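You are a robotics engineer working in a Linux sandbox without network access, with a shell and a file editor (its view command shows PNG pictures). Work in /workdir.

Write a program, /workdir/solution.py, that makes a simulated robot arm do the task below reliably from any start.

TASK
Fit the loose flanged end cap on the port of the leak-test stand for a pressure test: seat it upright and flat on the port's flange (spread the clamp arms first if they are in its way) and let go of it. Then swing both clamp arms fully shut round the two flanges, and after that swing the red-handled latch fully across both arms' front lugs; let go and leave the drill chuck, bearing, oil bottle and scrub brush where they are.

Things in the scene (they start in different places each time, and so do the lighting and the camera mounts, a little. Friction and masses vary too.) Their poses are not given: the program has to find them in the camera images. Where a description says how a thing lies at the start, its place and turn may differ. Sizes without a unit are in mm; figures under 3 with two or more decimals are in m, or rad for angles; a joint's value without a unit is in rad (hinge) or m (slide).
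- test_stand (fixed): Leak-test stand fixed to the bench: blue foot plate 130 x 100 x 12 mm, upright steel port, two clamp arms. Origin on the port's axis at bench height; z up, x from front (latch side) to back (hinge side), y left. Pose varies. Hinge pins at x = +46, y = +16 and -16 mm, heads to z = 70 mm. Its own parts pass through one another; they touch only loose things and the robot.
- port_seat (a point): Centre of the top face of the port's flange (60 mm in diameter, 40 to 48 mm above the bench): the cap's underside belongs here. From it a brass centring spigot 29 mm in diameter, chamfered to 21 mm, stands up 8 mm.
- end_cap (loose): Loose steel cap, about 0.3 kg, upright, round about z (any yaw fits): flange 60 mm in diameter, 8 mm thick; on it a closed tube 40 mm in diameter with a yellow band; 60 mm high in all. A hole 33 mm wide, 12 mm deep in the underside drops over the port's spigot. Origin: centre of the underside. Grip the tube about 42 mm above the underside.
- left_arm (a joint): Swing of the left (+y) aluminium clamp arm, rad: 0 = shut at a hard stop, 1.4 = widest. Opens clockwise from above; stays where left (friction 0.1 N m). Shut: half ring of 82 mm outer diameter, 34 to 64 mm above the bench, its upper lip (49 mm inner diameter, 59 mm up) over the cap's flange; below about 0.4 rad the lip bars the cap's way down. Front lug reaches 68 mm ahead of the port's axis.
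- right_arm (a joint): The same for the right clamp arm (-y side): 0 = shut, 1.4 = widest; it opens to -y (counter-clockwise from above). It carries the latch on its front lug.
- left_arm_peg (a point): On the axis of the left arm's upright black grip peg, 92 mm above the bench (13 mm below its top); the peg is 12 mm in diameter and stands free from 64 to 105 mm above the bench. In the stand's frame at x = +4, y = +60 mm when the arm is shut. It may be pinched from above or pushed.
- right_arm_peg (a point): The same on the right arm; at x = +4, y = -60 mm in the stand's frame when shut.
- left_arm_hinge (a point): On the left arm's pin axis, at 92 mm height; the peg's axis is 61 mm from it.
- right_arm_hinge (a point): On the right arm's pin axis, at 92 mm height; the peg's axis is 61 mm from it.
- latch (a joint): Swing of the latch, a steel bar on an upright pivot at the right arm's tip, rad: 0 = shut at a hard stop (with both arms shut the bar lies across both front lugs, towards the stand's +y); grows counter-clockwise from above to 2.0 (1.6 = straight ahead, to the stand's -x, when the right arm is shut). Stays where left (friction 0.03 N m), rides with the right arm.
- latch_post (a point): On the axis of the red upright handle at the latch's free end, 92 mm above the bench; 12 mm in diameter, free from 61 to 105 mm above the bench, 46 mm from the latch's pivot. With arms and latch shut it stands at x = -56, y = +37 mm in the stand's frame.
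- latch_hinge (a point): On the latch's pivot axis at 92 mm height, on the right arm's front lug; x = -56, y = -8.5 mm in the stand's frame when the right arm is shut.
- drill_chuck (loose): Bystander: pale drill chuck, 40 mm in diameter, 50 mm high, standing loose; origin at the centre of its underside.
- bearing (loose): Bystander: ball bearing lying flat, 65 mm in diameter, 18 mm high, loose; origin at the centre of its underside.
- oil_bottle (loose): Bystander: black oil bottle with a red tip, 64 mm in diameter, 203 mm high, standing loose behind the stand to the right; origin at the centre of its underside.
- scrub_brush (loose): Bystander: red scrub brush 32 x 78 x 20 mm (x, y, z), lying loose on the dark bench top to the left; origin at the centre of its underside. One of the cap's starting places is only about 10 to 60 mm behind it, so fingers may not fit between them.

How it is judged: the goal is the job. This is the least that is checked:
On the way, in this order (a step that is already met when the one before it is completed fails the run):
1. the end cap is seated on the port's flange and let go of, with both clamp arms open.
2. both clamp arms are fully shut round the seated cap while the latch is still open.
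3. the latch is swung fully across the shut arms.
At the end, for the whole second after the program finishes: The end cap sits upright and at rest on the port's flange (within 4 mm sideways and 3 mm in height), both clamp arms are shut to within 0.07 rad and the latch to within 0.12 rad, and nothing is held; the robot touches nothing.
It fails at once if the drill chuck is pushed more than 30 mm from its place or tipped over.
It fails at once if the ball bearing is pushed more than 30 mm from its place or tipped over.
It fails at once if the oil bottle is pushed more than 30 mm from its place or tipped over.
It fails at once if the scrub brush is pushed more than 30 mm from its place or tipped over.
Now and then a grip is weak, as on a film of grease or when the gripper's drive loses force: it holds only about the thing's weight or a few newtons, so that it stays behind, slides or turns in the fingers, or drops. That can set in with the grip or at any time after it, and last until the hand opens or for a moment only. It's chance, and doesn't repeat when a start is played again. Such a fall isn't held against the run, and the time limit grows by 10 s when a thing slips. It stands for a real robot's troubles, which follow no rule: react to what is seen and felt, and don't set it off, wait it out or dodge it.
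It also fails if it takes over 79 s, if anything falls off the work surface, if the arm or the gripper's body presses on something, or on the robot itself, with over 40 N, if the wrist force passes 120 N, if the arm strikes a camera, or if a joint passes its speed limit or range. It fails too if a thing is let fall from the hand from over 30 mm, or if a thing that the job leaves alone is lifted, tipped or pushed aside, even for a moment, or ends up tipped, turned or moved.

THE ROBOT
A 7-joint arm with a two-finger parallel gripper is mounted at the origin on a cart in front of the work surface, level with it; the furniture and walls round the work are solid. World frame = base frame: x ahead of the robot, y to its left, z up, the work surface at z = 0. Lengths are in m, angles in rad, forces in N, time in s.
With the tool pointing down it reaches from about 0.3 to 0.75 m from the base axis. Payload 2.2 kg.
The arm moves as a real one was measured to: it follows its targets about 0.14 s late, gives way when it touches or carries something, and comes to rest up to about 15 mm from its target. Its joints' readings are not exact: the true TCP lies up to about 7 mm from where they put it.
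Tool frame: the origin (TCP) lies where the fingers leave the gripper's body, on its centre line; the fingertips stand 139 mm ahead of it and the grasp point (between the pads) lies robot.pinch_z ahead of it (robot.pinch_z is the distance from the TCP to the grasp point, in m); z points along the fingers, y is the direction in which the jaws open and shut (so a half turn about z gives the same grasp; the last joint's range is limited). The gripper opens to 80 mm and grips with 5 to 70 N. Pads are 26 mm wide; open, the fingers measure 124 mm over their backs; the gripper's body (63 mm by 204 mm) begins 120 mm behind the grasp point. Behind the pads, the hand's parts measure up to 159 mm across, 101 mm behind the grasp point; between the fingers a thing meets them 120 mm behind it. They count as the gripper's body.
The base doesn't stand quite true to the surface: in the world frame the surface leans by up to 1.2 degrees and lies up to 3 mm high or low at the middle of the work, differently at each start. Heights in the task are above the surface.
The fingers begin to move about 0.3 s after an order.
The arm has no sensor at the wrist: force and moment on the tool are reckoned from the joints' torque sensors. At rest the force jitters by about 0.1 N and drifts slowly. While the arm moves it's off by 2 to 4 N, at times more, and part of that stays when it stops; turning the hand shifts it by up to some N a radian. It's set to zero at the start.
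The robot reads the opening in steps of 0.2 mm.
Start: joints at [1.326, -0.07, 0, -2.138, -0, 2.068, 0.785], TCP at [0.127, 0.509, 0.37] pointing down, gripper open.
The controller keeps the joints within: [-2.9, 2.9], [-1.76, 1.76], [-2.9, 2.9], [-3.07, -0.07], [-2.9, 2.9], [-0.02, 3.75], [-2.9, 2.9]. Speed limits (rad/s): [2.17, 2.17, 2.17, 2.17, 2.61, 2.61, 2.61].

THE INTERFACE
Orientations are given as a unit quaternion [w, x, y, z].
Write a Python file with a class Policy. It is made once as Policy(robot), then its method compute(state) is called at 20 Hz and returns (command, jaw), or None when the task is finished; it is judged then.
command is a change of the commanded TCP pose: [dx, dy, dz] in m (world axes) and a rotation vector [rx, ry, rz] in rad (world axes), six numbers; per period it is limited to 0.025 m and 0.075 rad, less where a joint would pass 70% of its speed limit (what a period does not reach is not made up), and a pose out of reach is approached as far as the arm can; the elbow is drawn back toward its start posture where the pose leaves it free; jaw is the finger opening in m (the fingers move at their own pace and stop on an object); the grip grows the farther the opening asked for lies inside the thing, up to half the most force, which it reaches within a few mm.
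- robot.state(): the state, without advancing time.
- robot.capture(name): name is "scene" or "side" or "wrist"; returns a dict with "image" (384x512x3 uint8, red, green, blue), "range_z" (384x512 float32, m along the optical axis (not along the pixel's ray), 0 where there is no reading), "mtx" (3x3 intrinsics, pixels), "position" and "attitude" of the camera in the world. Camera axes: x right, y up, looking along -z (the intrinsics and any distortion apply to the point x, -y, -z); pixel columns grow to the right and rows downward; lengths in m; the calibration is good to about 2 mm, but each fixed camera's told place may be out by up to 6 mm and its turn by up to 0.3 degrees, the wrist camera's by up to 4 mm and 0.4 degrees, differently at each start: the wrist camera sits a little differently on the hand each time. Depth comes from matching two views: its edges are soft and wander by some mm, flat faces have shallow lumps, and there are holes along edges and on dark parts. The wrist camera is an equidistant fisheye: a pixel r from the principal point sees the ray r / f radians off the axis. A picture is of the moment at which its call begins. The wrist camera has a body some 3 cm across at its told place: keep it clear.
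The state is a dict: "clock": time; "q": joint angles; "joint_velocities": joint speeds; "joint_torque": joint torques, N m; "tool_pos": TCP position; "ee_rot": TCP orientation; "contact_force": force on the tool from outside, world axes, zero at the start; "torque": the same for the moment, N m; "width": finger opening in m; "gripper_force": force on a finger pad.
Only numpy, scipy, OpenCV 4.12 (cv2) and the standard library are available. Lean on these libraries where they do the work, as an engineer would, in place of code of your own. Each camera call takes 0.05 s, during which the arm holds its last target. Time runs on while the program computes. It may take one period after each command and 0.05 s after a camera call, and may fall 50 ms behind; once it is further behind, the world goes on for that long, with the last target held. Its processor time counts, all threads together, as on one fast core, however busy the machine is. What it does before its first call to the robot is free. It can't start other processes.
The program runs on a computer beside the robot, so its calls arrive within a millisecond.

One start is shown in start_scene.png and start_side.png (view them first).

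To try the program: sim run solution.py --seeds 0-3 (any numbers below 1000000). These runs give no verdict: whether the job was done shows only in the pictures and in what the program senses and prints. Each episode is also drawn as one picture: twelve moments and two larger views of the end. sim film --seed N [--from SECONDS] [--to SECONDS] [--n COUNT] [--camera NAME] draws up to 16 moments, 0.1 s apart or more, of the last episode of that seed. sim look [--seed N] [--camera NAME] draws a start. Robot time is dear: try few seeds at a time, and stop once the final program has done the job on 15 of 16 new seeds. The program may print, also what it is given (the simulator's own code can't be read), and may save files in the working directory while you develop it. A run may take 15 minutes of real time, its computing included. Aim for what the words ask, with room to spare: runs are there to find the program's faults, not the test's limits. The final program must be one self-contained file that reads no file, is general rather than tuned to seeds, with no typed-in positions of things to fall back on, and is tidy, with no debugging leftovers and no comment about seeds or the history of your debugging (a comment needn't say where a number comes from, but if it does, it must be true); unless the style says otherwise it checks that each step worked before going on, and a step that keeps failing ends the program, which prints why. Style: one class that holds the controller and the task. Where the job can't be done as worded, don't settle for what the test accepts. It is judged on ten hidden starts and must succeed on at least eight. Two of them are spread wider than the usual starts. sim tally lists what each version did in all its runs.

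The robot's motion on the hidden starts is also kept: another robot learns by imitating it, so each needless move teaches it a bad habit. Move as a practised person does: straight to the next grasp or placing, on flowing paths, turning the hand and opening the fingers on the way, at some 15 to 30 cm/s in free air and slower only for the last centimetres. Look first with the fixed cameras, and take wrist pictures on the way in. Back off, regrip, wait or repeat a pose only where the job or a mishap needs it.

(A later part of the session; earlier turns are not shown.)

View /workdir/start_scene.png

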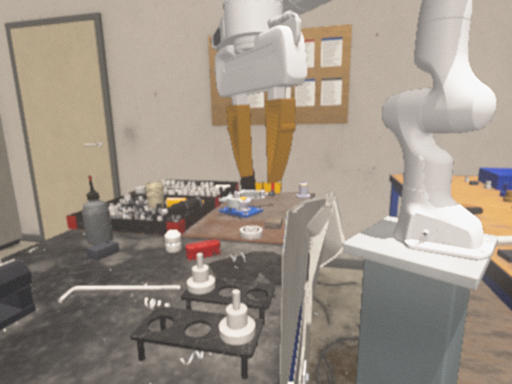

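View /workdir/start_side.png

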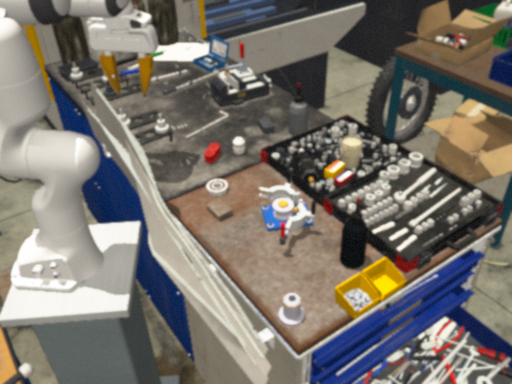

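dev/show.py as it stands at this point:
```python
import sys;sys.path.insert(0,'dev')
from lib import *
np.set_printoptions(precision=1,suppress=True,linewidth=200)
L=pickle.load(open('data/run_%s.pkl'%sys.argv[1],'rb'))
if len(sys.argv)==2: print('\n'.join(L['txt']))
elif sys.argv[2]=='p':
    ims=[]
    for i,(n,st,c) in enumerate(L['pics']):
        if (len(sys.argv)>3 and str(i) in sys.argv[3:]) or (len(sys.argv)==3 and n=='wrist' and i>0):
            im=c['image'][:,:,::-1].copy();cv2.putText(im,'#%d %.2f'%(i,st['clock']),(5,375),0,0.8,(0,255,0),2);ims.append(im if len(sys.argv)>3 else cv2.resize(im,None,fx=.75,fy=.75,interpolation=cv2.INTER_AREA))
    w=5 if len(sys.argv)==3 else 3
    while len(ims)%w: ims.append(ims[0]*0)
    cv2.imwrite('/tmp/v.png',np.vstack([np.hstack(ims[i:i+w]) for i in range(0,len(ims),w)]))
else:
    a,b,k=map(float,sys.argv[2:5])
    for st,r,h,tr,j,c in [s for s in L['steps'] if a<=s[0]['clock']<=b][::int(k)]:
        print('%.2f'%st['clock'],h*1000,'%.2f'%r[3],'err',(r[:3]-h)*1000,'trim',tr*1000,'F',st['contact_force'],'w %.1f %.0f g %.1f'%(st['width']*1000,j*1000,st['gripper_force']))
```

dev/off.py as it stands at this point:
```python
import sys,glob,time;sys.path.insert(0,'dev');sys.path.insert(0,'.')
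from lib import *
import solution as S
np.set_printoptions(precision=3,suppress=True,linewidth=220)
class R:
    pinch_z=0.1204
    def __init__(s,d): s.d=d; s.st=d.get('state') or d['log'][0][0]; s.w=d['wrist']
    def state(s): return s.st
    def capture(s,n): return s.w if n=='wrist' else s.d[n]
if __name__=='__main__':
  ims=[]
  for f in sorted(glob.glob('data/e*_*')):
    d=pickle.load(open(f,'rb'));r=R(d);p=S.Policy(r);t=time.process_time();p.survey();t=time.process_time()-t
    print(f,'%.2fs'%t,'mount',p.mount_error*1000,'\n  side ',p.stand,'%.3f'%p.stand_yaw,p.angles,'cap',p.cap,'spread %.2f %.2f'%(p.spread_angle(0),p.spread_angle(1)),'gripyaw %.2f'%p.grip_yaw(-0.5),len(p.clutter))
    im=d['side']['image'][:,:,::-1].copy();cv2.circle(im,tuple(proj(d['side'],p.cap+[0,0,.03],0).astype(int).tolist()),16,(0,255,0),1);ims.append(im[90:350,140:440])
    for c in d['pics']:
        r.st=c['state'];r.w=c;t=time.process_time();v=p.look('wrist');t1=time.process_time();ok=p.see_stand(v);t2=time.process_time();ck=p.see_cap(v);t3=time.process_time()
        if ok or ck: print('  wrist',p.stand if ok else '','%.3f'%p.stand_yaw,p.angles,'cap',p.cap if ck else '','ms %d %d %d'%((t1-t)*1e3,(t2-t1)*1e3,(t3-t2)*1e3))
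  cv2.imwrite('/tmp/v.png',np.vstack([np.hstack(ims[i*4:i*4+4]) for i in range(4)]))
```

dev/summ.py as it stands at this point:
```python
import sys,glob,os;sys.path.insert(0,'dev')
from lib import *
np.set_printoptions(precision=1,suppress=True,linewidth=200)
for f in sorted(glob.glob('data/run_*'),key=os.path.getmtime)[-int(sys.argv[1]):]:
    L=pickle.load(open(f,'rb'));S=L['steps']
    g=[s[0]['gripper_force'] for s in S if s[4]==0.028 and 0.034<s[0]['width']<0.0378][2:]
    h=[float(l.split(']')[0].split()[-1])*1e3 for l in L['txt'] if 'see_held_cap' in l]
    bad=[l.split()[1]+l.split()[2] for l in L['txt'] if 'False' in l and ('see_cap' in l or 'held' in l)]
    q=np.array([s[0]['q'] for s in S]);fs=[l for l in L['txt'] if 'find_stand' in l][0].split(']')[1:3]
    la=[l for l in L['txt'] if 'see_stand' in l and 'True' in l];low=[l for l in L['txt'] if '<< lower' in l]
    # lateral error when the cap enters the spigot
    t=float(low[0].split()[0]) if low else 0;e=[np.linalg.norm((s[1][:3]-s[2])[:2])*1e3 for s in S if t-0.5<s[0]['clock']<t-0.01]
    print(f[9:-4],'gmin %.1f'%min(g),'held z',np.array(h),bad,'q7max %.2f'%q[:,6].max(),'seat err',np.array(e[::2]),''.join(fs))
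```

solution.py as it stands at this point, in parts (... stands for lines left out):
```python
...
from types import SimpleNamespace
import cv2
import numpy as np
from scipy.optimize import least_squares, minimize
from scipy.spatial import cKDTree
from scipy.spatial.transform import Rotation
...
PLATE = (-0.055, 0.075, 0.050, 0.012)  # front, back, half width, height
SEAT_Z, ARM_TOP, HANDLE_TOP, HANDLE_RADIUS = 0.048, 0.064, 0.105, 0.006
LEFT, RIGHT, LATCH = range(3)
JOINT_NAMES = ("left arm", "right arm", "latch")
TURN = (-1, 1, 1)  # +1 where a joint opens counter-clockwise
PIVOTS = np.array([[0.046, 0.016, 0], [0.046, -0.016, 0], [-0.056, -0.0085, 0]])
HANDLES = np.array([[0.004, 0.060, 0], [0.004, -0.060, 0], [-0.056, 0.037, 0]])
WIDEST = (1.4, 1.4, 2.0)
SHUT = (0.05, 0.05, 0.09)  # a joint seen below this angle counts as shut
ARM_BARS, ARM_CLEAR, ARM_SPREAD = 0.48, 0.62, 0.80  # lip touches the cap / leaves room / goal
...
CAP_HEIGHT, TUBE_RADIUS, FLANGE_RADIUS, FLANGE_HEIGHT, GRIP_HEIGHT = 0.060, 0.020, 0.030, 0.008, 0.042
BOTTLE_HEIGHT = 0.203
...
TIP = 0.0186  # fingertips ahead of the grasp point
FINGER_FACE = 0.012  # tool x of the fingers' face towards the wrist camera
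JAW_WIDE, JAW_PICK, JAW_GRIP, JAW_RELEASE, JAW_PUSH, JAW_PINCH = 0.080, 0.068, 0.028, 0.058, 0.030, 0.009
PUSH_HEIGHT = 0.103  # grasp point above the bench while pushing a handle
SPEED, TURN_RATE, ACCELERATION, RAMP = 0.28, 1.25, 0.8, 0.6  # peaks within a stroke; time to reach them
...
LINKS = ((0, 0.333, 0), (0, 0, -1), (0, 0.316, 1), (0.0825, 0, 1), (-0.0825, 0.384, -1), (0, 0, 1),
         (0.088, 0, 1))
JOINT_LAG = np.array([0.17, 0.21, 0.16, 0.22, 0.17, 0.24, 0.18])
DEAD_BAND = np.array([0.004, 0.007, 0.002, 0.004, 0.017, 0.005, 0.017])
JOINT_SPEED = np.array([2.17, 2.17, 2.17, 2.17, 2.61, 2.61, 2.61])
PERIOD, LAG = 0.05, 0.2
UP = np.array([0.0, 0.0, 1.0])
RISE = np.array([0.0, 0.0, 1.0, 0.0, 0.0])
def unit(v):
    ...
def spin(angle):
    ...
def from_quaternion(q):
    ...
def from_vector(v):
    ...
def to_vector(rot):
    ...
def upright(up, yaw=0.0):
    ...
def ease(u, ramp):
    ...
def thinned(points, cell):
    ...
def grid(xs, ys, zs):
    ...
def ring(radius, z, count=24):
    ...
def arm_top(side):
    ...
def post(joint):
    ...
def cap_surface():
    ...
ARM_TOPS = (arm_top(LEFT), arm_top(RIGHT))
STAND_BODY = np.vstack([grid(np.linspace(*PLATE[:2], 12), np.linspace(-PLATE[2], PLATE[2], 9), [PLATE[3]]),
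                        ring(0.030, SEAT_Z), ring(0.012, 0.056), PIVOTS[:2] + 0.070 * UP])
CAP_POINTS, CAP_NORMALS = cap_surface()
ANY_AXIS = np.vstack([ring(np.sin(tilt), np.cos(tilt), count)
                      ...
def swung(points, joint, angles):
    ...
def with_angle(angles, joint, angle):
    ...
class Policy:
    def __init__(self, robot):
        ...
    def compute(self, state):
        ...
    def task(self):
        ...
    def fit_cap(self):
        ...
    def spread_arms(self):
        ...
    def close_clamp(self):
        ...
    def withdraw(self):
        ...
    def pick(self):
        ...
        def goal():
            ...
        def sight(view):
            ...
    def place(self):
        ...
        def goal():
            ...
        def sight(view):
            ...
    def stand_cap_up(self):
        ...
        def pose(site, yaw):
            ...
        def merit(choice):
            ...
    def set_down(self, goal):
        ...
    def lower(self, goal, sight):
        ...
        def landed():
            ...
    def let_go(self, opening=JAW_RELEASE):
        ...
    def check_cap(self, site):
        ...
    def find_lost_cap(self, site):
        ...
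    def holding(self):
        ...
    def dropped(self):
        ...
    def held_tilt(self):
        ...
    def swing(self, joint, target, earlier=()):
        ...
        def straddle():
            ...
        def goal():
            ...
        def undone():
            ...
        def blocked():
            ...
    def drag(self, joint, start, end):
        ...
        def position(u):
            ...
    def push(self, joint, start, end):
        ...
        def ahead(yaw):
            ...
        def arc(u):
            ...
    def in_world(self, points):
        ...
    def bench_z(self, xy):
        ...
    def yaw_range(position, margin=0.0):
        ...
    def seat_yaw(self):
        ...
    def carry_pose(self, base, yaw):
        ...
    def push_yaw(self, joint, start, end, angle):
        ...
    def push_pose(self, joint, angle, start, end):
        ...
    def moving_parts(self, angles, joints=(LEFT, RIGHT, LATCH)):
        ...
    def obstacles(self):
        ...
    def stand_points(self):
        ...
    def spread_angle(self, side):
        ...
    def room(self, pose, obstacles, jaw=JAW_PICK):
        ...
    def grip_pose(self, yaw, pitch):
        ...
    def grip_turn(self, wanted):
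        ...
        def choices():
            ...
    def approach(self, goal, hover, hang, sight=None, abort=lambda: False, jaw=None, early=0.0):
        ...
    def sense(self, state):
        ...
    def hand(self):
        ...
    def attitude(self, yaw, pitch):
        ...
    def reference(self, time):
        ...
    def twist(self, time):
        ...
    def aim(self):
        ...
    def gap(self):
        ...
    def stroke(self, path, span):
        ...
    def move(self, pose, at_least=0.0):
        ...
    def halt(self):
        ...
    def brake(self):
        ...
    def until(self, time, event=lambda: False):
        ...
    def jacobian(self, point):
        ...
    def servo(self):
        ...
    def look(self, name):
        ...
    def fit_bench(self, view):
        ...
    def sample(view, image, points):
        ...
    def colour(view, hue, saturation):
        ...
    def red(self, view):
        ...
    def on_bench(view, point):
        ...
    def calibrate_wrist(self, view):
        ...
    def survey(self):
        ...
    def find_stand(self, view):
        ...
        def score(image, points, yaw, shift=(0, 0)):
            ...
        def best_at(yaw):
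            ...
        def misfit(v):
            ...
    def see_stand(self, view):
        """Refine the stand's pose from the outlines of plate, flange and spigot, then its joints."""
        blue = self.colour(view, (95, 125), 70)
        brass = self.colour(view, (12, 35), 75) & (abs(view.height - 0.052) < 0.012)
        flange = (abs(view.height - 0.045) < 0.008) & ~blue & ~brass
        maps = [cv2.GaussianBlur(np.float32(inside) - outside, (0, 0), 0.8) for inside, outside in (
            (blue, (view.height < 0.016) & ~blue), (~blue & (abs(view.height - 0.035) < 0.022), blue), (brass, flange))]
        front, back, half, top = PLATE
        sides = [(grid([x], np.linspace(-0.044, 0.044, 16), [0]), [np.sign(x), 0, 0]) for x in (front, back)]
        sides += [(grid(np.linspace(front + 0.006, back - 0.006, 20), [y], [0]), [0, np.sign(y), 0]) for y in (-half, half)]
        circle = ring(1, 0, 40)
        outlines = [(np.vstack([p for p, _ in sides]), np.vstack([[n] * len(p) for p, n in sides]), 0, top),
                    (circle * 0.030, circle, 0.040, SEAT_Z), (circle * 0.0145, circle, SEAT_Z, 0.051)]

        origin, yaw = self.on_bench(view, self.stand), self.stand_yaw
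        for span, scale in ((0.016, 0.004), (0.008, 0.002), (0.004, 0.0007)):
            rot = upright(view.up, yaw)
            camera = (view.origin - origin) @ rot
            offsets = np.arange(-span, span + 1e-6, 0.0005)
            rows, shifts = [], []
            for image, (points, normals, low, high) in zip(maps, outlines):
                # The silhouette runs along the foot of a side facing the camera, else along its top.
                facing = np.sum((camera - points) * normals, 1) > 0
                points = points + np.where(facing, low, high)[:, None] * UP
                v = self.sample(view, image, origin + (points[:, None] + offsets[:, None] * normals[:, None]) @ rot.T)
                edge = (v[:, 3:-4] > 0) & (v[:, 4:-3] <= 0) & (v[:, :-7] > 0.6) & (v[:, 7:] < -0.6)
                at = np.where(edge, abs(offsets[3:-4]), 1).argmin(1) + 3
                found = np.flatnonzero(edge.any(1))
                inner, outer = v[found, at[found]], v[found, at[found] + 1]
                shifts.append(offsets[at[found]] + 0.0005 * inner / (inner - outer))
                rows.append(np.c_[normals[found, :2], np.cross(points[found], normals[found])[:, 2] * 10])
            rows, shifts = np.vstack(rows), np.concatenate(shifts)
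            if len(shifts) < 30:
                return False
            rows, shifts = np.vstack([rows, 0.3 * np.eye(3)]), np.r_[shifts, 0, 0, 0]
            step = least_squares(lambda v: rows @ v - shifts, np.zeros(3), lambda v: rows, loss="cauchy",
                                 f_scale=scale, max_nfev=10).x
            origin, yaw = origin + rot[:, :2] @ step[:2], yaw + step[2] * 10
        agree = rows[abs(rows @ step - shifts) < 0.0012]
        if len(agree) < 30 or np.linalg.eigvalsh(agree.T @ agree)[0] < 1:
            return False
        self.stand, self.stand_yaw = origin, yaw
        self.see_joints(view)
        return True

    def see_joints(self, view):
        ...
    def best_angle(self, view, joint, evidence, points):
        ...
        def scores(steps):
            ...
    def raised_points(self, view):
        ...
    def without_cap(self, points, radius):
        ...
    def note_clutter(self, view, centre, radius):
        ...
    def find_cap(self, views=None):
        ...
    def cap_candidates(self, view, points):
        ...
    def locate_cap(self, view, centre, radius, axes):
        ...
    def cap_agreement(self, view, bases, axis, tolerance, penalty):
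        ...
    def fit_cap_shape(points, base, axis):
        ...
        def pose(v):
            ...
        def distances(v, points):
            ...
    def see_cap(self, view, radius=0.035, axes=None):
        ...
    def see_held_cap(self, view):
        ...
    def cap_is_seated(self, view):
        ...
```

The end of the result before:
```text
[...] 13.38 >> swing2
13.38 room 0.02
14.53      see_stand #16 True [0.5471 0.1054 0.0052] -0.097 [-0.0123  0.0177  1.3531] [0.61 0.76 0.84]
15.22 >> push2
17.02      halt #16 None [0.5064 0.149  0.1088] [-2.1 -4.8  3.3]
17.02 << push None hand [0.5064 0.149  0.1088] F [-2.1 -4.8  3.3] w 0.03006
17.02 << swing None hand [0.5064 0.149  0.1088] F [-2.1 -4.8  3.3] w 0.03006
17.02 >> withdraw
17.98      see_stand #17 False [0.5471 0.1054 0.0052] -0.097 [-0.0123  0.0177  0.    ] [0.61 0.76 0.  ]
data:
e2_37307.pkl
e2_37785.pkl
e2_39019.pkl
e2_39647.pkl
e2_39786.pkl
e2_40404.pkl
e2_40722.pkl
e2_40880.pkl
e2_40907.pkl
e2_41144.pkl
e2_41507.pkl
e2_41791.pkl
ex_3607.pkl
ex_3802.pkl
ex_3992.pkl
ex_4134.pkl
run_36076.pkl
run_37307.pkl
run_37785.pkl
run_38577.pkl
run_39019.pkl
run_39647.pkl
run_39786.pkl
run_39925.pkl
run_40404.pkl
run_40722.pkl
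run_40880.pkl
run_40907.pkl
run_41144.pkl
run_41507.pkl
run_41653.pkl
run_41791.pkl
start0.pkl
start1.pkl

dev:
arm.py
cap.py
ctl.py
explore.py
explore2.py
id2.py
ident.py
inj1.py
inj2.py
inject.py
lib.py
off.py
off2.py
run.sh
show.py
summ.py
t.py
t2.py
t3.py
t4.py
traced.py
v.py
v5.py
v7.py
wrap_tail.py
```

```bash
cd /workdir && cat -n solution.py | sed -n 900,1100p; cat dev/wrap_tail.py; python3 dev/show.py 38577 p 14 15 16 17
```

View /tmp/v.png

```text
   900	
   901	    def see_joints(self, view):
   902	        """Arm angles from the arms' top faces, and the latch's from the top of its red handle."""
   903	        arms = np.float32(abs(view.height - ARM_TOP) < 0.004) - (view.height < ARM_TOP - 0.007)
   904	        handle = np.float32(self.red(view) & (abs(view.height - HANDLE_TOP) < 0.012)) - (view.height < 0.09) * np.float32(0.3)
   905	        for joint, evidence, points in ((LEFT, arms, ARM_TOPS[LEFT]), (RIGHT, arms, ARM_TOPS[RIGHT]),
   906	                                        (LATCH, handle, post(LATCH)[-8:])):
   907	            angle, score = self.best_angle(view, joint, cv2.GaussianBlur(evidence, (0, 0), 1.5), points)
   908	            if score > max(0.4, 0.85 * self.sureness[joint]):
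   909	                self.angles[joint], self.sureness[joint] = angle, max(score, self.sureness[joint])
   910	
   911	    def best_angle(self, view, joint, evidence, points):
   912	        """The angle at which points riding on a joint cover the most evidence, and their mean score."""
   913	        def scores(steps):
   914	            sweep = np.array([swung(points, joint, with_angle(self.angles, joint, a)) for a in steps])
   915	            return np.nan_to_num(self.sample(view, evidence, self.in_world(sweep))).mean(1)
   916	
   917	        steps = np.arange(-0.04, WIDEST[joint] + 0.04, 0.04)
   918	        steps = steps[scores(steps).argmax()] + np.arange(-0.08, 0.081, 0.005)
   919	        fine = scores(steps)
   920	        return np.average(steps, weights=np.maximum(fine - fine.max() + 0.05, 0)), fine.max()
   921	
   922	    # ------------------------------------------------------------------ seeing the cap
   923	
   924	    def raised_points(self, view):
   925	        """Points (x, y, height) that stand above the bench, without soft edges, hand and stand."""
   926	        spread = cv2.morphologyEx(view.depth, cv2.MORPH_GRADIENT, np.ones((3, 3)))
   927	        keep = (view.height > 0.012) & (view.height < 0.215) & (spread < 0.018 * view.depth)
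   928	        if view.fisheye:
   929	            keep[1::2], keep[:, 1::2] = False, False
   930	        world, height = view.points[keep], view.height[keep]
   931	        if not view.fisheye:  # the fixed cameras see the bottle's dark neck but not its thin tip
   932	            height = np.where((height > 0.14) & (view.hsv[keep][:, 2] < 70), BOTTLE_HEIGHT, height)
   933	        tool = (world - view.hand) @ view.hand_rot
   934	        is_hand = (abs(tool[:, 0]) < 0.04) & (abs(tool[:, 1]) < 0.11) & (tool[:, 2] < TIP + 0.012)
   935	        points = np.c_[world[:, :2], height][~is_hand & (np.hypot(world[:, 0], world[:, 1]) < 0.9)]
   936	        is_stand = cKDTree(self.stand_points()[:, :2]).query(points[:, :2], distance_upper_bound=0.018)[0] < 0.018
   937	        return points[~is_stand | (points[:, 2] > HANDLE_TOP + 0.015)]
   938	
   939	    def without_cap(self, points, radius):
   940	        ends = [self.cap + z * self.cap_axis for z in (0, CAP_HEIGHT / 2, CAP_HEIGHT - 0.01)]
   941	        return points[np.all([np.linalg.norm(points[:, :2] - end[:2], axis=1) > radius for end in ends], 0)]
   942	
   943	    def note_clutter(self, view, centre, radius):
   944	        """Correct the known obstacles round a place by what the wrist camera sees."""
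   945	        new = self.raised_points(view)
   946	        new = thinned(new[np.linalg.norm(new[:, :2] - centre[:2], axis=1) < radius], 0.004)
   947	        close = np.linalg.norm(self.clutter[:, :2] - centre[:2], axis=1) < radius - 0.02
   948	        old = self.clutter[close]
   949	        if len(old):
   950	            seen = self.sample(view, view.height, old + np.outer(self.bench_z(old), UP))
   951	            old = old[~(seen < old[:, 2] - 0.012)]
   952	        self.clutter = self.without_cap(np.vstack([self.clutter[~close], old, new]), FLANGE_RADIUS + 0.004)
   953	
   954	    def find_cap(self, views=None):
   955	        """Find the upright cap with the fixed cameras, and note all else that stands on the bench."""
   956	        views = views or [self.look("side"), self.look("scene")]
   957	        clouds = [self.raised_points(view) for view in views]
   958	        found = [(merit - handicap, base) for view, points, handicap in zip(views, clouds, (0, 0.15))
   959	                 for merit, base in self.cap_candidates(view, points)
   960	                 if all(np.linalg.norm((base - miss)[:2]) > 0.03 for miss in self.not_the_cap)]
   961	        merit, base = max(found, key=lambda entry: entry[0], default=(0, None))
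   962	        if merit < (1.1 if self.cap_home is not None else 0.9):
   963	            return False
   964	        self.cap, self.cap_axis = np.r_[base[:2], self.bench_z(base)], self.up
   965	        self.clutter = thinned(self.without_cap(np.vstack(clouds), FLANGE_RADIUS + 0.01), 0.005)
   966	        return True
   967	
   968	    def cap_candidates(self, view, points):
   969	        """Yield (merit, base) for lone tubes of the cap's height: bright lid and flange, dark spot and wall."""
   970	        shade = view.hsv[..., 2].astype(np.float32) + 1
   971	        bench_shade = np.median(shade[abs(view.height) < 0.004])
   972	        upper = points[(points[:, 2] > 0.04) & (np.hypot(points[:, 0], points[:, 1]) < 0.82)]
   973	        tree = cKDTree(upper[:, :2])
   974	        tops = upper[abs(upper[:, 2] - CAP_HEIGHT + 0.003) < 0.01]
   975	        shifts = grid(*[np.arange(-0.014, 0.015, 0.002)] * 2, [0])
   976	        tube, rim = np.vstack([ring(0.019, z, 12) for z in (0.02, 0.03, 0.04)]), ring(0.026, FLANGE_HEIGHT)
   977	        for top in thinned(tops[:, :2], 0.015):
   978	            centre = self.on_bench(view, upper[tree.query_ball_point(top, 0.03)].mean(0) * [1, 1, 0])
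   979	            inner, outer = (upper[tree.query_ball_point(centre[:2], r)] for r in (0.028, 0.042))
   980	            open_bench = np.mean(self.sample(view, view.height, centre + ring(0.05, 0)) < 0.012)
   981	            if len(inner) < 12 or len(outer) > 1.5 * len(inner):
   982	                continue
   983	            toward = unit((view.origin - centre) * [1, 1, 0])
   984	            bases = centre - 0.008 * toward + shifts
   985	            spot, lid, wall, flange = (
   986	                self.sample(view, shade, bases[:, None] + model).mean(1)
   987	                for model in (ring(0.004, CAP_HEIGHT, 6), ring(0.016, CAP_HEIGHT), tube[tube @ toward > 0.008],
   988	                              rim[rim @ toward > -0.005]))
   989	            contrasts = np.array([1 - spot / lid, 1 - wall / flange])
   990	            contrast = np.nan_to_num((np.minimum(contrasts, 0.25) + 0.1 * contrasts).sum(0), nan=-1)
   991	            best = contrast.argmax()
   992	            height, highest = np.percentile(inner[:, 2], (90, 98))
   993	            misfit = max(0, abs(height - CAP_HEIGHT) - 0.003) + max(0, highest - CAP_HEIGHT - 0.008)
   994	            yield (contrast[best] + 0.5 * np.fmin(lid[best] / bench_shade, 1.3) + 0.3 * min(open_bench, 0.6)
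   995	                   - min(len(outer) / len(inner) - 1, 0.2) - 25 * misfit), bases[best]
   996	
   997	    def locate_cap(self, view, centre, radius, axes):
   998	        """Search a wrist picture round `centre` for the cap along any of `axes`; (base, axis) or None."""
   999	        pale = (view.hsv[::3, ::3, 1] < 80) & (view.hsv[::3, ::3, 2] > 45)
  1000	        points = view.points[::3, ::3][pale & (view.height[::3, ::3] > 0.004)].astype(float)
  1001	        points = points[np.linalg.norm(points[:, :2] - centre[:2], axis=1) < radius + 0.06]
  1002	        x, y, z = ((points - view.hand) @ view.hand_rot).T
  1003	        points = points[(abs(y) < view.width / 2 - 0.003) | (abs(x) > 0.017) | (z > TIP + 0.005)]
  1004	        # Any raised point may be the one straight above the middle of the cap's tube.
  1005	        tops = points[((points - view.bench_point) @ view.up > 0.033)
  1006	                      & (np.linalg.norm(points[:, :2] - centre[:2], axis=1) < radius)]
  1007	        if len(tops) < 30:
  1008	            return None
  1009	        middles = thinned(tops, 0.007) - 0.021 * UP
  1010	        scores = np.array([self.cap_agreement(view, middles - 0.04 * axis, axis, 0.007, 1) for axis in axes])
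  1011	        for _ in range(6):
  1012	            which, where = np.unravel_index(scores.argmax(), scores.shape)
  1013	            base, axis = self.fit_cap_shape(points, middles[where] - 0.04 * axes[which], axes[which])
  1014	            if self.cap_agreement(view, base[None], axis, 0.003, 2)[0] > 0.45:
  1015	                return base, axis
  1016	            tried = np.outer(axes @ axes[which] > 0.6, np.linalg.norm(middles - middles[where], axis=1) < 0.015)
  1017	            scores[tried] -= 0.25
  1018	        return None
  1019	
  1020	    def cap_agreement(self, view, bases, axis, tolerance, penalty):
  1021	        """For caps at `bases`: the share of their surface that is seen, less a penalty on what is seen through."""
  1022	        rot = upright(axis)
  1023	        offsets, sights = CAP_POINTS @ rot.T, view.origin - bases
  1024	        facing = sights @ rot @ CAP_NORMALS.T > 0.35 * np.linalg.norm(sights, axis=1, keepdims=True)
  1025	        depths = (sights @ view.rot[:, 2])[:, None] - offsets @ view.rot[:, 2]
  1026	        beyond = self.sample(view, view.depth, bases[:, None] + offsets) - depths
  1027	        votes = facing * ((abs(beyond) < tolerance) - penalty * (beyond > tolerance))
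  1028	        buried = (bases - view.bench_point) @ view.up + (offsets @ view.up).min() < -1.2 * tolerance
  1029	        return votes.sum(1) / facing.sum(1) - buried
  1030	
  1031	    @staticmethod
  1032	    def fit_cap_shape(points, base, axis):
  1033	        """Move a guess of the cap's base and axis so that the points near it lie on its surface."""
  1034	        across = upright(axis)[:, :2]
  1035	
  1036	        def pose(v):
  1037	            return base + v[:3], unit(axis + 20 * across @ v[3:])
  1038	
  1039	        def distances(v, points):
  1040	            origin, direction = pose(v)
  1041	            z = (points - origin) @ direction
  1042	            r = np.linalg.norm(np.cross(points - origin, direction), axis=1)
  1043	            return np.minimum(np.maximum(r - TUBE_RADIUS, abs(z - CAP_HEIGHT / 2) - CAP_HEIGHT / 2),
  1044	                              np.maximum(r - FLANGE_RADIUS, abs(z - FLANGE_HEIGHT / 2) - FLANGE_HEIGHT / 2))
  1045	
  1046	        v = np.zeros(5)
  1047	        for gate, scale in ((0.010, 0.003), (0.004, 0.001)):
  1048	            near = points[abs(distances(v, points)) < gate]
  1049	            near = near[::len(near) // 400 + 1]
  1050	            v = least_squares(lambda v: np.r_[distances(v, near), 0.2 * v], v, loss="cauchy", f_scale=scale,
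  1051	                              max_nfev=12).x
  1052	        return pose(v)
  1053	
  1054	    def see_cap(self, view, radius=0.035, axes=None):
  1055	        """Refine the pose of the cap that lies free."""
  1056	        found = self.locate_cap(view, self.cap + 0.04 * self.cap_axis, radius, self.cap_axis[None] if axes is None else axes)
  1057	        if found:
  1058	            self.cap, self.cap_axis = base, axis = found
  1059	            if axis @ view.up > 0.995 and (base - view.bench_point) @ view.up < 0.004:
  1060	                self.cap, self.cap_axis = self.on_bench(view, base + GRIP_HEIGHT * axis), view.up
  1061	        return found is not None
  1062	
  1063	    def see_held_cap(self, view):
  1064	        """Measure how the cap sits in the fingers: it may have slid or turned."""
  1065	        axes = np.array([view.hand_rot @ from_vector([0, turn, 0]) @ self.held_axis for turn in (0, -0.4, 0.4)])
  1066	        found = self.locate_cap(view, view.hand, 0.025, axes)
  1067	        if found:
  1068	            self.held_base, self.held_axis = (found[0] - view.hand) @ view.hand_rot, found[1] @ view.hand_rot
  1069	        return found is not None
  1070	
  1071	    def cap_is_seated(self, view):
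  1072	        """Whether the cap's lid lies level, on the port's axis and at the seated height."""
  1073	        lid = self.on_bench(view, self.stand) + ring(0.013, SEAT_Z + CAP_HEIGHT) @ upright(view.up).T
  1074	        offsets = abs(self.sample(view, view.height, lid) - SEAT_Z - CAP_HEIGHT)
  1075	        return np.sum(offsets < 0.0025) >= max(10, 0.85 * np.isfinite(offsets).sum())

import pickle as _pk, time as _tm, functools as _ft, inspect as _in
np.set_printoptions(precision=4, suppress=True, linewidth=200)
_Base = Policy
class _Rob:
    def __init__(s, r, log): s.r = r; s.pinch_z = r.pinch_z; s.log = log; s.state = r.state
    def capture(s, n):
        st = s.r.state(); c = s.r.capture(n); s.log['pics'].append((n, st, c)); return c
class Policy(_Base):
    def __init__(s, robot):
        s.log = dict(pics=[], steps=[], txt=[]); _Base.__init__(s, _Rob(robot, s.log))
    def say(s, *a): s.log['txt'].append('%5.2f ' % s.clock + ' '.join(str(x) for x in a))
    def compute(s, st):
        try: out = _Base.compute(s, st)
        except Exception:
            import traceback; traceback.print_exc(); print(traceback.format_exc()); out = None
        s.log['steps'].append((s.state, s.reference(s.time - LAG), s.hand()[0], s.integral.copy(), s.jaw, None if out is None else out[0]))
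        if out is None:
            name = '/workdir/data/run_%d.pkl' % int(s.log['pics'][1][2]['position'][0] * 1e5); _pk.dump(s.log, open(name, 'wb'))
            print(name, 'angles', s.angles, s.sureness, 'steps', [t.split()[0] + t.split()[2] for t in s.log['txt'] if '>>' in t])
        return out
def _trace(name):
    f = getattr(_Base, name)
    if _in.isgeneratorfunction(f):
        def g(s, *a, **k):
            s.say('>>', name + ''.join(str(x) for x in a if isinstance(x, int))); r = yield from f(s, *a, **k); s.say('<<', name, r, 'hand', s.hand()[0], 'F', s.state['contact_force'].round(1), 'w', s.state['width']); return r
    else:
        def g(s, *a, **k):
            r = f(s, *a, **k)
            x = dict(see_stand=lambda: (s.stand, round(s.stand_yaw, 3), s.angles, s.sureness.round(2)), find_stand=lambda: (s.stand, round(s.stand_yaw, 3), s.angles), see_cap=lambda: (s.cap, s.cap_axis), find_cap=lambda: (s.cap,), see_held_cap=lambda: (s.held_base, s.held_axis), halt=lambda: (s.hand()[0], s.state['contact_force'].round(1))).get(name, lambda: ())()
            s.say('    ', name, '#%d' % (len(s.log['pics']) - 1), r, *x); return r
    setattr(Policy, name, g)
for _n in 'pick place drag set_down push swing lower let_go withdraw see_stand find_stand see_cap find_cap see_held_cap cap_is_seated match_cap halt grip_turn stand_cap_up find_lost_cap check_cap locate_cap'.split():
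    if hasattr(_Base, _n): _trace(_n)
```

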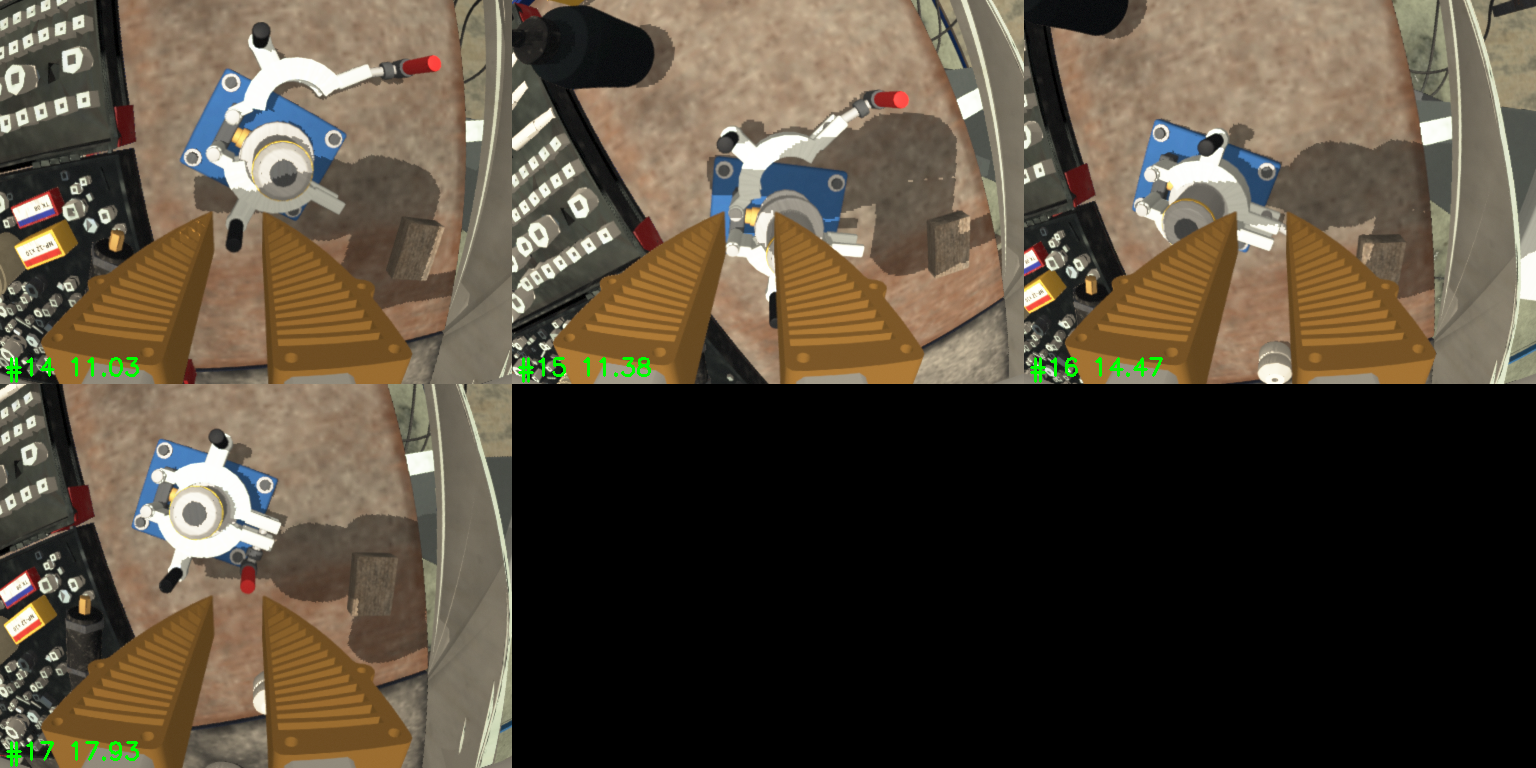

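```bash
cd /workdir && cat > dev/t5.py <<'E'
import sys,re;sys.path.insert(0,'dev')
from off import *
src=open('solution.py').read()
src=src.replace("            if len(shifts) < 30:\n                return False\n","            self.dbg.append(len(shifts))\n").replace("        if len(agree) < 30 or np.linalg.eigvalsh(agree.T @ agree)[0] < 1:\n            return False\n","        self.dbg+= [len(agree),round(np.linalg.eigvalsh(agree.T @ agree)[0],2)]\n")
M={};exec(src,M)
for f in sorted(glob.glob('data/run_*')):
    L=pickle.load(open(f,'rb'));d=dict(state=L['pics'][0][1],wrist=L['pics'][0][2],side=L['pics'][1][2],scene=L['pics'][2][2])
    r=R(d);p=M['Policy'](r);p.survey();print(f)
    prev=None
    for l in L['txt']:
        w=l.split()
        if w[1]=='see_stand':
            nums=[float(x) for x in re.findall(r'-?\d+\.\d*(?:e-?\d+)?',l.split(w[3],1)[1])]
            if prev is not None and len(nums)>=7:
                n,st,c=L['pics'][int(w[2][1:])];r.st=st;r.w=c;v=p.look('wrist')
                p.stand=np.array(prev[:3]);p.stand_yaw=prev[3];p.angles=np.array(prev[4:7]);p.sureness[:]=0;p.dbg=[]
                p.see_joints(v);a0=p.angles.copy();s0=p.sureness.copy();p.sureness[:]=0
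                p.see_stand(v)
                if p.dbg[3]<45 or l is [x for x in L['txt'] if 'see_stand' in x][-1]: print('  ',w[2],w[3],p.dbg,'shift',((p.stand-prev[:3])*1e3).round(1),'%.3f'%(p.stand_yaw-prev[3]),p.angles,'| nofit',a0,s0)
            prev=nums
E
python3 dev/t5.py
```

```text
data/run_36076.pkl
   #9 False [18, 19, 18, 21, np.float64(0.38)] shift [-1.5 -0.2 -0.5] 0.024 [0.695 0.932 1.407] | nofit [0.695 0.941 1.425] [0.431 0.563 0.892]
   #17 False [46, 46, 39, 37, np.float64(0.85)] shift [-0.1 -0.1 -0.2] -0.009 [-0.015  0.948  1.388] | nofit [-0.015  0.941  1.387] [0.    0.774 0.909]
   #18 False [22, 18, 19, 22, np.float64(2.18)] shift [-0.9  1.  -0.3] 0.008 [-0.015  0.023  1.363] | nofit [-0.015  0.013  1.407] [0.    0.463 0.965]
   #19 True [45, 37, 37, 36, np.float64(3.48)] shift [-1.5  0.2 -0. ] 0.009 [-0.015  0.016  1.406] | nofit [-0.015  0.017  1.406] [0.    0.783 0.   ]
   #20 True [38, 40, 39, 41, np.float64(3.76)] shift [ 0.8 -0.7  0.4] -0.002 [-0.013 -0.011 -0.024] | nofit [-0.023 -0.004 -0.05 ] [0.531 0.72  0.666]
data/run_37307.pkl
   #5 True [45, 37, 37, 40, np.float64(1.31)] shift [-1.   0.5 -0. ] -0.018 [0.548 1.097 1.104] | nofit [0.543 1.068 1.146] [0.48  0.789 0.927]
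   #7 False [22, 23, 24, 27, np.float64(0.77)] shift [ 0.1 -2.3  0.3] 0.013 [0.515 1.097 1.104] | nofit [0.515 1.097 1.104] [0. 0. 0.]
   #8 False [16, 17, 17, 18, np.float64(0.96)] shift [ 0.8 -0.1  0.7] 0.018 [0.515 1.071 1.117] | nofit [0.515 1.091 1.09 ] [0.    0.73  0.888]
   #9 True [48, 49, 47, 42, np.float64(2.86)] shift [ 1.4 -0.4  0.8] 0.018 [0.515 1.061 1.116] | nofit [0.515 1.091 1.085] [0.    0.702 0.817]
   #15 True [43, 43, 37, 39, np.float64(3.41)] shift [-0.7 -0.1 -0.2] -0.001 [-0.004  1.074  1.09 ] | nofit [-0.004  1.07   1.1  ] [0.    0.718 0.675]
   #16 False [30, 30, 30, 28, np.float64(1.17)] shift [-0.4  1.  -0.3] 0.006 [0.048 0.675 1.111] | nofit [0.048 0.667 1.111] [0.41  0.523 0.   ]
   #17 False [30, 30, 30, 28, np.float64(1.17)] shift [-0.4  0.9 -0.3] 0.007 [0.041 0.676 1.08 ] | nofit [0.047 0.67  1.09 ] [0.419 0.538 0.528]
   #18 True [44, 35, 36, 36, np.float64(3.52)] shift [-0.2  1.7 -0.2] 0.006 [-0.004  0.014  1.111] | nofit [-0.004 -0.003  1.111] [0.  0.8 0. ]
   #19 True [39, 38, 38, 41, np.float64(3.87)] shift [ 0.4 -1.2  0.2] -0.000 [-0.014 -0.007 -0.014] | nofit [-0.029  0.005 -0.043] [0.615 0.751 0.779]
data/run_37785.pkl
   #9 False [49, 48, 46, 37, np.float64(0.09)] shift [-0.7  3.1 -0.8] 0.000 [0.739 1.109 1.218] | nofit [0.746 1.109 1.15 ] [0.686 0.    0.881]
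   #29 False [23, 22, 20, 22, np.float64(0.89)] shift [ 0.9 -0.8  2. ] -0.014 [0.78  1.077 1.161] | nofit [0.82  1.073 1.161] [0.448 0.425 0.   ]
   #30 False [14, 14, 14, 17, np.float64(0.52)] shift [0.4 0.  2.8] -0.011 [0.781 1.055 1.144] | nofit [0.781 1.041 1.154] [0.    0.733 0.808]
   #31 True [52, 51, 45, 43, np.float64(2.36)] shift [0.3 1.7 3.2] -0.009 [0.781 1.062 1.146] | nofit [0.781 1.039 1.159] [0.    0.744 0.834]
   #37 False [42, 43, 37, 34, np.float64(0.84)] shift [ 0.5  0.2 -0.1] -0.004 [0.005 1.031 1.195] | nofit [0.005 1.03  1.188] [0.    0.699 0.716]
   #38 True [43, 34, 34, 37, np.float64(3.49)] shift [-1.3  4.6 -0.6] 0.032 [0.005 0.029 1.167] | nofit [ 0.005 -0.001  1.167] [0.    0.777 0.   ]
   #39 True [38, 38, 38, 41, np.float64(3.98)] shift [ 0.8 -2.8  0.4] -0.014 [-0.012 -0.01  -0.014] | nofit [-0.04   0.012 -0.09 ] [0.403 0.673 0.854]
data/run_38577.pkl
   #5 False [25, 25, 25, 19, np.float64(0.61)] shift [-1.   1.9 -0.5] 0.023 [0.431 0.94  1.394] | nofit [0.431 0.939 1.399] [0.    0.657 0.919]
   #7 False [24, 23, 23, 23, np.float64(0.65)] shift [-0.3  0.5 -0.3] -0.013 [0.431 0.933 1.376] | nofit [0.431 0.933 1.376] [0. 0. 0.]
   #8 False [13, 13, 13, 16, np.float64(0.09)] shift [-1.2  0.1  0.4] 0.020 [0.431 0.931 1.35 ] | nofit [0.431 0.935 1.372] [0.   0.47 0.67]
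   #9 True [50, 52, 52, 40, np.float64(3.0)] shift [-0.9  1.   0.8] 0.019 [0.431 0.926 1.349] | nofit [0.431 0.921 1.385] [0.    0.674 0.696]
   #14 True [61, 59, 58, 42, np.float64(3.22)] shift [ 0.1 -0.3  0.3] -0.004 [-0.012  0.919  1.367] | nofit [-0.013  0.92   1.358] [0.609 0.703 0.659]
   #15 False [47, 48, 39, 29, np.float64(1.89)] shift [-0.3  0.7 -0.4] 0.006 [-0.012  0.932  1.343] | nofit [-0.012  0.927  1.357] [0.    0.732 0.764]
   #16 True [44, 34, 34, 30, np.float64(2.98)] shift [-0.8  0.7 -0.6] 0.008 [-0.012  0.018  1.353] | nofit [-0.012  0.018  1.353] [0.    0.784 0.   ]
   #17 False [39, 39, 38, 29, np.float64(2.19)] shift [-0.1 -0.8  0.6] -0.001 [-0.017 -0.005 -0.042] | nofit [-0.025  0.003 -0.053] [0.655 0.705 0.799]
data/run_39019.pkl
   #19 False [10, 10, 10, 13, np.float64(0.17)] shift [ 0.7 -0.4  2.2] -0.003 [0.76  0.859 1.523] | nofit [0.76  0.859 1.523] [0. 0. 0.]
   #31 True [47, 48, 41, 34, np.float64(2.33)] shift [ 0.2  0.4 -0.2] 0.008 [-0.016  0.882  1.492] | nofit [-0.016  0.885  1.497] [0.    0.739 0.781]
   #32 True [45, 36, 36, 32, np.float64(3.26)] shift [-0.7  0.4  0.3] 0.000 [-0.016  0.021  1.493] | nofit [-0.016  0.018  1.493] [0.    0.731 0.   ]
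   #33 True [40, 39, 40, 33, np.float64(3.16)] shift [ 0.1 -0.8  0.3] -0.000 [-0.021 -0.011 -0.035] | nofit [-0.031 -0.002 -0.051] [0.563 0.739 0.583]
data/run_39647.pkl
   #11 True [59, 60, 56, 40, np.float64(1.98)] shift [ 0.   0.4 -0.1] 0.001 [1.061 0.982 1.52 ] | nofit [1.064 0.98  1.519] [0.46  0.821 0.62 ]
   #14 True [50, 53, 45, 43, np.float64(2.28)] shift [ 0.1  0.1 -0.2] 0.002 [-0.017  0.998  1.49 ] | nofit [-0.017  1.     1.488] [0.    0.76  0.914]
   #15 False [23, 22, 22, 25, np.float64(2.4)] shift [-0.   1.1 -0.2] -0.002 [-0.017  0.998  1.49 ] | nofit [-0.017  0.998  1.49 ] [0. 0. 0.]
   #16 True [46, 36, 35, 32, np.float64(3.26)] shift [-0.8  0.7  0.2] -0.002 [-0.017  0.025  1.49 ] | nofit [-0.017  0.017  1.49 ] [0.    0.742 0.   ]
   #17 True [43, 41, 41, 35, np.float64(3.32)] shift [ 0.4 -1.   0.3] 0.004 [-0.016 -0.007 -0.03 ] | nofit [-0.029  0.005 -0.052] [0.53  0.719 0.659]
data/run_39786.pkl
   #8 True [52, 52, 52, 44, np.float64(3.22)] shift [-0.8  0.3 -0.2] 0.004 [0.771 0.92  1.579] | nofit [0.771 0.914 1.594] [0.    0.754 0.926]
   #11 True [57, 58, 52, 39, np.float64(2.82)] shift [-0.1  0.5 -0.1] 0.004 [0.763 0.916 1.582] | nofit [0.762 0.913 1.592] [0.465 0.792 0.932]
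   #14 False [47, 45, 39, 30, np.float64(0.74)] shift [ 0.  -0.2 -0.2] -0.010 [-0.015  0.93   1.584] | nofit [-0.015  0.925  1.579] [0.    0.767 0.861]
   #15 False [24, 20, 21, 23, np.float64(2.01)] shift [ 0.3  1.3 -0.2] 0.004 [-0.015  0.917  1.589] | nofit [-0.015  0.917  1.589] [0. 0. 0.]
   #16 True [49, 38, 36, 32, np.float64(3.26)] shift [-0.8  1.1  0. ] 0.004 [-0.015  0.022  1.589] | nofit [-0.015  0.015  1.589] [0.    0.703 0.   ]
   #17 True [42, 39, 38, 33, np.float64(3.19)] shift [ 0.5 -0.9  0.3] 0.001 [-0.016 -0.008 -0.039] | nofit [-0.026  0.001 -0.064] [0.557 0.728 0.766]
data/run_39925.pkl
   #19 True [52, 53, 43, 42, np.float64(2.43)] shift [ 0.3  0.4 -0.1] 0.002 [-0.002  1.017  1.228] | nofit [-0.002  1.017  1.226] [0.    0.732 0.853]
   #20 False [28, 23, 23, 26, np.float64(2.46)] shift [-0.4  2.4 -0.2] 0.000 [-0.002  1.017  1.228] | nofit [-0.002  1.017  1.228] [0. 0. 0.]
   #21 True [46, 37, 37, 37, np.float64(3.61)] shift [-0.6  2.1 -0.1] 0.008 [-0.002  0.019  1.228] | nofit [-0.002  0.001  1.228] [0.    0.789 0.   ]
   #22 True [40, 38, 38, 40, np.float64(3.72)] shift [ 0.1 -1.9  0.3] -0.008 [-0.007 -0.009 -0.006] | nofit [-0.026  0.009 -0.051] [0.489 0.71  0.865]
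data/run_40404.pkl
   #24 True [113, 112, 104, 92, np.float64(1.5)] shift [-1.5  0.1 -1.9] -0.019 [0.775 1.02  1.545] | nofit [0.769 0.991 1.567] [0.606 0.677 0.699]
data/run_40722.pkl
   #12 False [0, 0, 0, 3, np.float64(0.09)] shift [ 0.  -0.   0.4] 0.000 [0.704 0.864 1.502] | nofit [0.704 0.864 1.502] [0. 0. 0.]
   #24 True [48, 49, 42, 42, np.float64(2.6)] shift [-0.2  0.1 -0.3] 0.004 [-0.015  0.852  1.509] | nofit [-0.015  0.854  1.513] [0.    0.754 0.911]
   #25 True [46, 38, 37, 32, np.float64(3.26)] shift [-0.2  1.1  0.3] -0.000 [-0.015  0.023  1.509] | nofit [-0.015  0.01   1.509] [0.    0.758 0.   ]
   #26 True [41, 38, 37, 39, np.float64(3.67)] shift [ 0.2 -1.3  0.3] 0.001 [-0.014 -0.01  -0.006] | nofit [-0.029  0.004 -0.034] [0.524 0.739 0.745]
data/run_40880.pkl
   #13 True [56, 56, 52, 42, np.float64(2.91)] shift [-0.4  0.9  0. ] -0.000 [0.756 0.923 1.338] | nofit [0.76  0.911 1.355] [0.5   0.806 0.921]
   #16 True [47, 46, 40, 39, np.float64(2.06)] shift [ 0.   0.8 -0.4] 0.000 [-0.011  0.93   1.34 ] | nofit [-0.011  0.923  1.344] [0.    0.754 0.871]
   #17 False [19, 17, 17, 20, np.float64(1.6)] shift [0.3 1.1 0. ] 0.003 [-0.011  0.93   1.34 ] | nofit [-0.011  0.93   1.34 ] [0. 0. 0.]
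   #18 True [46, 36, 36, 37, np.float64(3.65)] shift [-0.2 -0.  -0. ] 0.005 [-0.011  0.02   1.34 ] | nofit [-0.011  0.023  1.34 ] [0.   0.76 0.  ]
   #19 True [39, 39, 39, 42, np.float64(4.23)] shift [-0.  -1.4  0.5] -0.002 [-0.008 -0.008 -0.01 ] | nofit [-0.023  0.007 -0.035] [0.642 0.764 0.856]
data/run_40907.pkl
   #22 True [58, 58, 57, 44, np.float64(1.87)] shift [ 1.   1.7 -0.1] -0.010 [0.707 0.86  1.529] | nofit [0.746 0.838 1.549] [0.582 0.72  0.846]
   #24 False [31, 30, 30, 20, np.float64(0.58)] shift [ 0.4 -0.4  0.2] 0.016 [0.01  0.822 1.573] | nofit [0.01  0.84  1.568] [0.    0.687 0.605]
   #25 False [40, 31, 31, 29, np.float64(2.63)] shift [-1.7  6.1  0.4] 0.035 [0.01  0.031 1.528] | nofit [ 0.01  -0.01   1.528] [0.    0.749 0.   ]
   #26 False [35, 33, 33, 28, np.float64(2.35)] shift [-1.1  4.9  0.1] 0.028 [-0.039  0.016  1.495] | nofit [ 0.005 -0.021  1.599] [0.554 0.79  0.897]
   #27 True [36, 37, 37, 30, np.float64(2.57)] shift [-0.2  2.7  0.4] 0.018 [-0.018 -0.008 -0.029] | nofit [ 0.007 -0.031  0.042] [0.635 0.693 0.56 ]
data/run_41144.pkl
   #11 True [53, 53, 47, 41, np.float64(1.56)] shift [-0.2  1.4 -0. ] 0.005 [0.85  1.074 1.617] | nofit [0.86  1.07  1.621] [0.474 0.799 0.   ]
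   #14 False [48, 48, 39, 28, np.float64(0.86)] shift [-0.4  0.7 -0.6] 0.000 [-0.004  1.083  1.633] | nofit [-0.004  1.076  1.641] [0.    0.747 0.839]
   #15 False [18, 16, 16, 19, np.float64(0.38)] shift [-1.6  3.  -1. ] 0.009 [-0.004  0.031  1.596] | nofit [-0.004 -0.002  1.693] [0.    0.469 0.956]
   #16 True [43, 35, 35, 31, np.float64(3.18)] shift [-2.2  1.9 -0.9] 0.011 [-0.004  0.027  1.621] | nofit [-0.004  0.01   1.621] [0.    0.721 0.   ]
   #17 True [37, 40, 40, 33, np.float64(2.91)] shift [ 1.5 -1.8  0.9] -0.005 [-0.016 -0.007 -0.026] | nofit [-0.041  0.013 -0.076] [0.549 0.688 0.776]
data/run_41507.pkl
   #11 True [56, 56, 49, 42, np.float64(2.51)] shift [-0.2  1.  -0. ] 0.006 [0.978 0.918 1.361] | nofit [0.982 0.914 1.369] [0.476 0.806 0.951]
   #14 False [45, 45, 38, 31, np.float64(0.77)] shift [ 0.2  0.7 -0.2] -0.003 [-0.007  0.927  1.37 ] | nofit [-0.007  0.923  1.369] [0.    0.733 0.821]
   #15 False [20, 18, 16, 18, np.float64(0.37)] shift [-0.5  2.9 -0.3] 0.013 [-0.007  0.023  1.337] | nofit [-0.007 -0.001  1.379] [0.    0.515 0.916]
   #16 False [42, 31, 33, 29, np.float64(2.94)] shift [-1.5  1.4 -0.6] 0.013 [-0.007  0.025  1.371] | nofit [-0.007  0.014  1.371] [0.    0.782 0.   ]
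   #17 False [40, 35, 36, 28, np.float64(2.6)] shift [-0.3  0.4 -0.5] 0.011 [-0.023  0.004  1.355] | nofit [-0.024  0.004  1.373] [0.492 0.756 0.69 ]
   #18 True [38, 36, 36, 38, np.float64(3.35)] shift [-0.4 -0.1 -0.1] 0.006 [-0.015 -0.005 -0.028] | nofit [-0.018 -0.001 -0.019] [0.611 0.766 0.736]
data/run_41653.pkl
   #14 True [48, 47, 41, 30, np.float64(2.37)] shift [-0.2  0.8 -0.2] 0.002 [-0.014  0.828  1.612] | nofit [-0.014  0.82   1.625] [0.    0.75  0.826]
   #15 True [45, 36, 36, 32, np.float64(3.26)] shift [-0.3 -0.  -0.3] 0.002 [-0.014  0.024  1.612] | nofit [-0.014  0.027  1.612] [0.    0.715 0.   ]
   #16 True [38, 37, 37, 33, np.float64(2.94)] shift [ 0.2 -1.3  0.5] -0.002 [-0.016 -0.008 -0.016] | nofit [-0.031  0.006 -0.04 ] [0.572 0.718 0.742]
data/run_41791.pkl
   #20 True [50, 50, 47, 44, np.float64(2.62)] shift [-0.2  0.9 -0.1] 0.008 [0.846 1.079 1.471] | nofit [0.846 1.078 1.485] [0.    0.783 0.911]
   #25 True [51, 52, 41, 35, np.float64(1.72)] shift [-0.5  1.2 -0.4] 0.015 [-0.014  1.093  1.452] | nofit [-0.014  1.092  1.468] [0.    0.727 0.813]
   #26 True [46, 36, 35, 31, np.float64(3.18)] shift [-0.1  0.1 -0.3] -0.005 [-0.014  0.02   1.453] | nofit [-0.014  0.02   1.453] [0.    0.692 0.   ]
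   #27 True [38, 39, 39, 31, np.float64(2.71)] shift [ 0.2 -1.1  0.8] -0.000 [-0.013 -0.006 -0.016] | nofit [-0.026  0.006 -0.038] [0.629 0.715 0.777]
```

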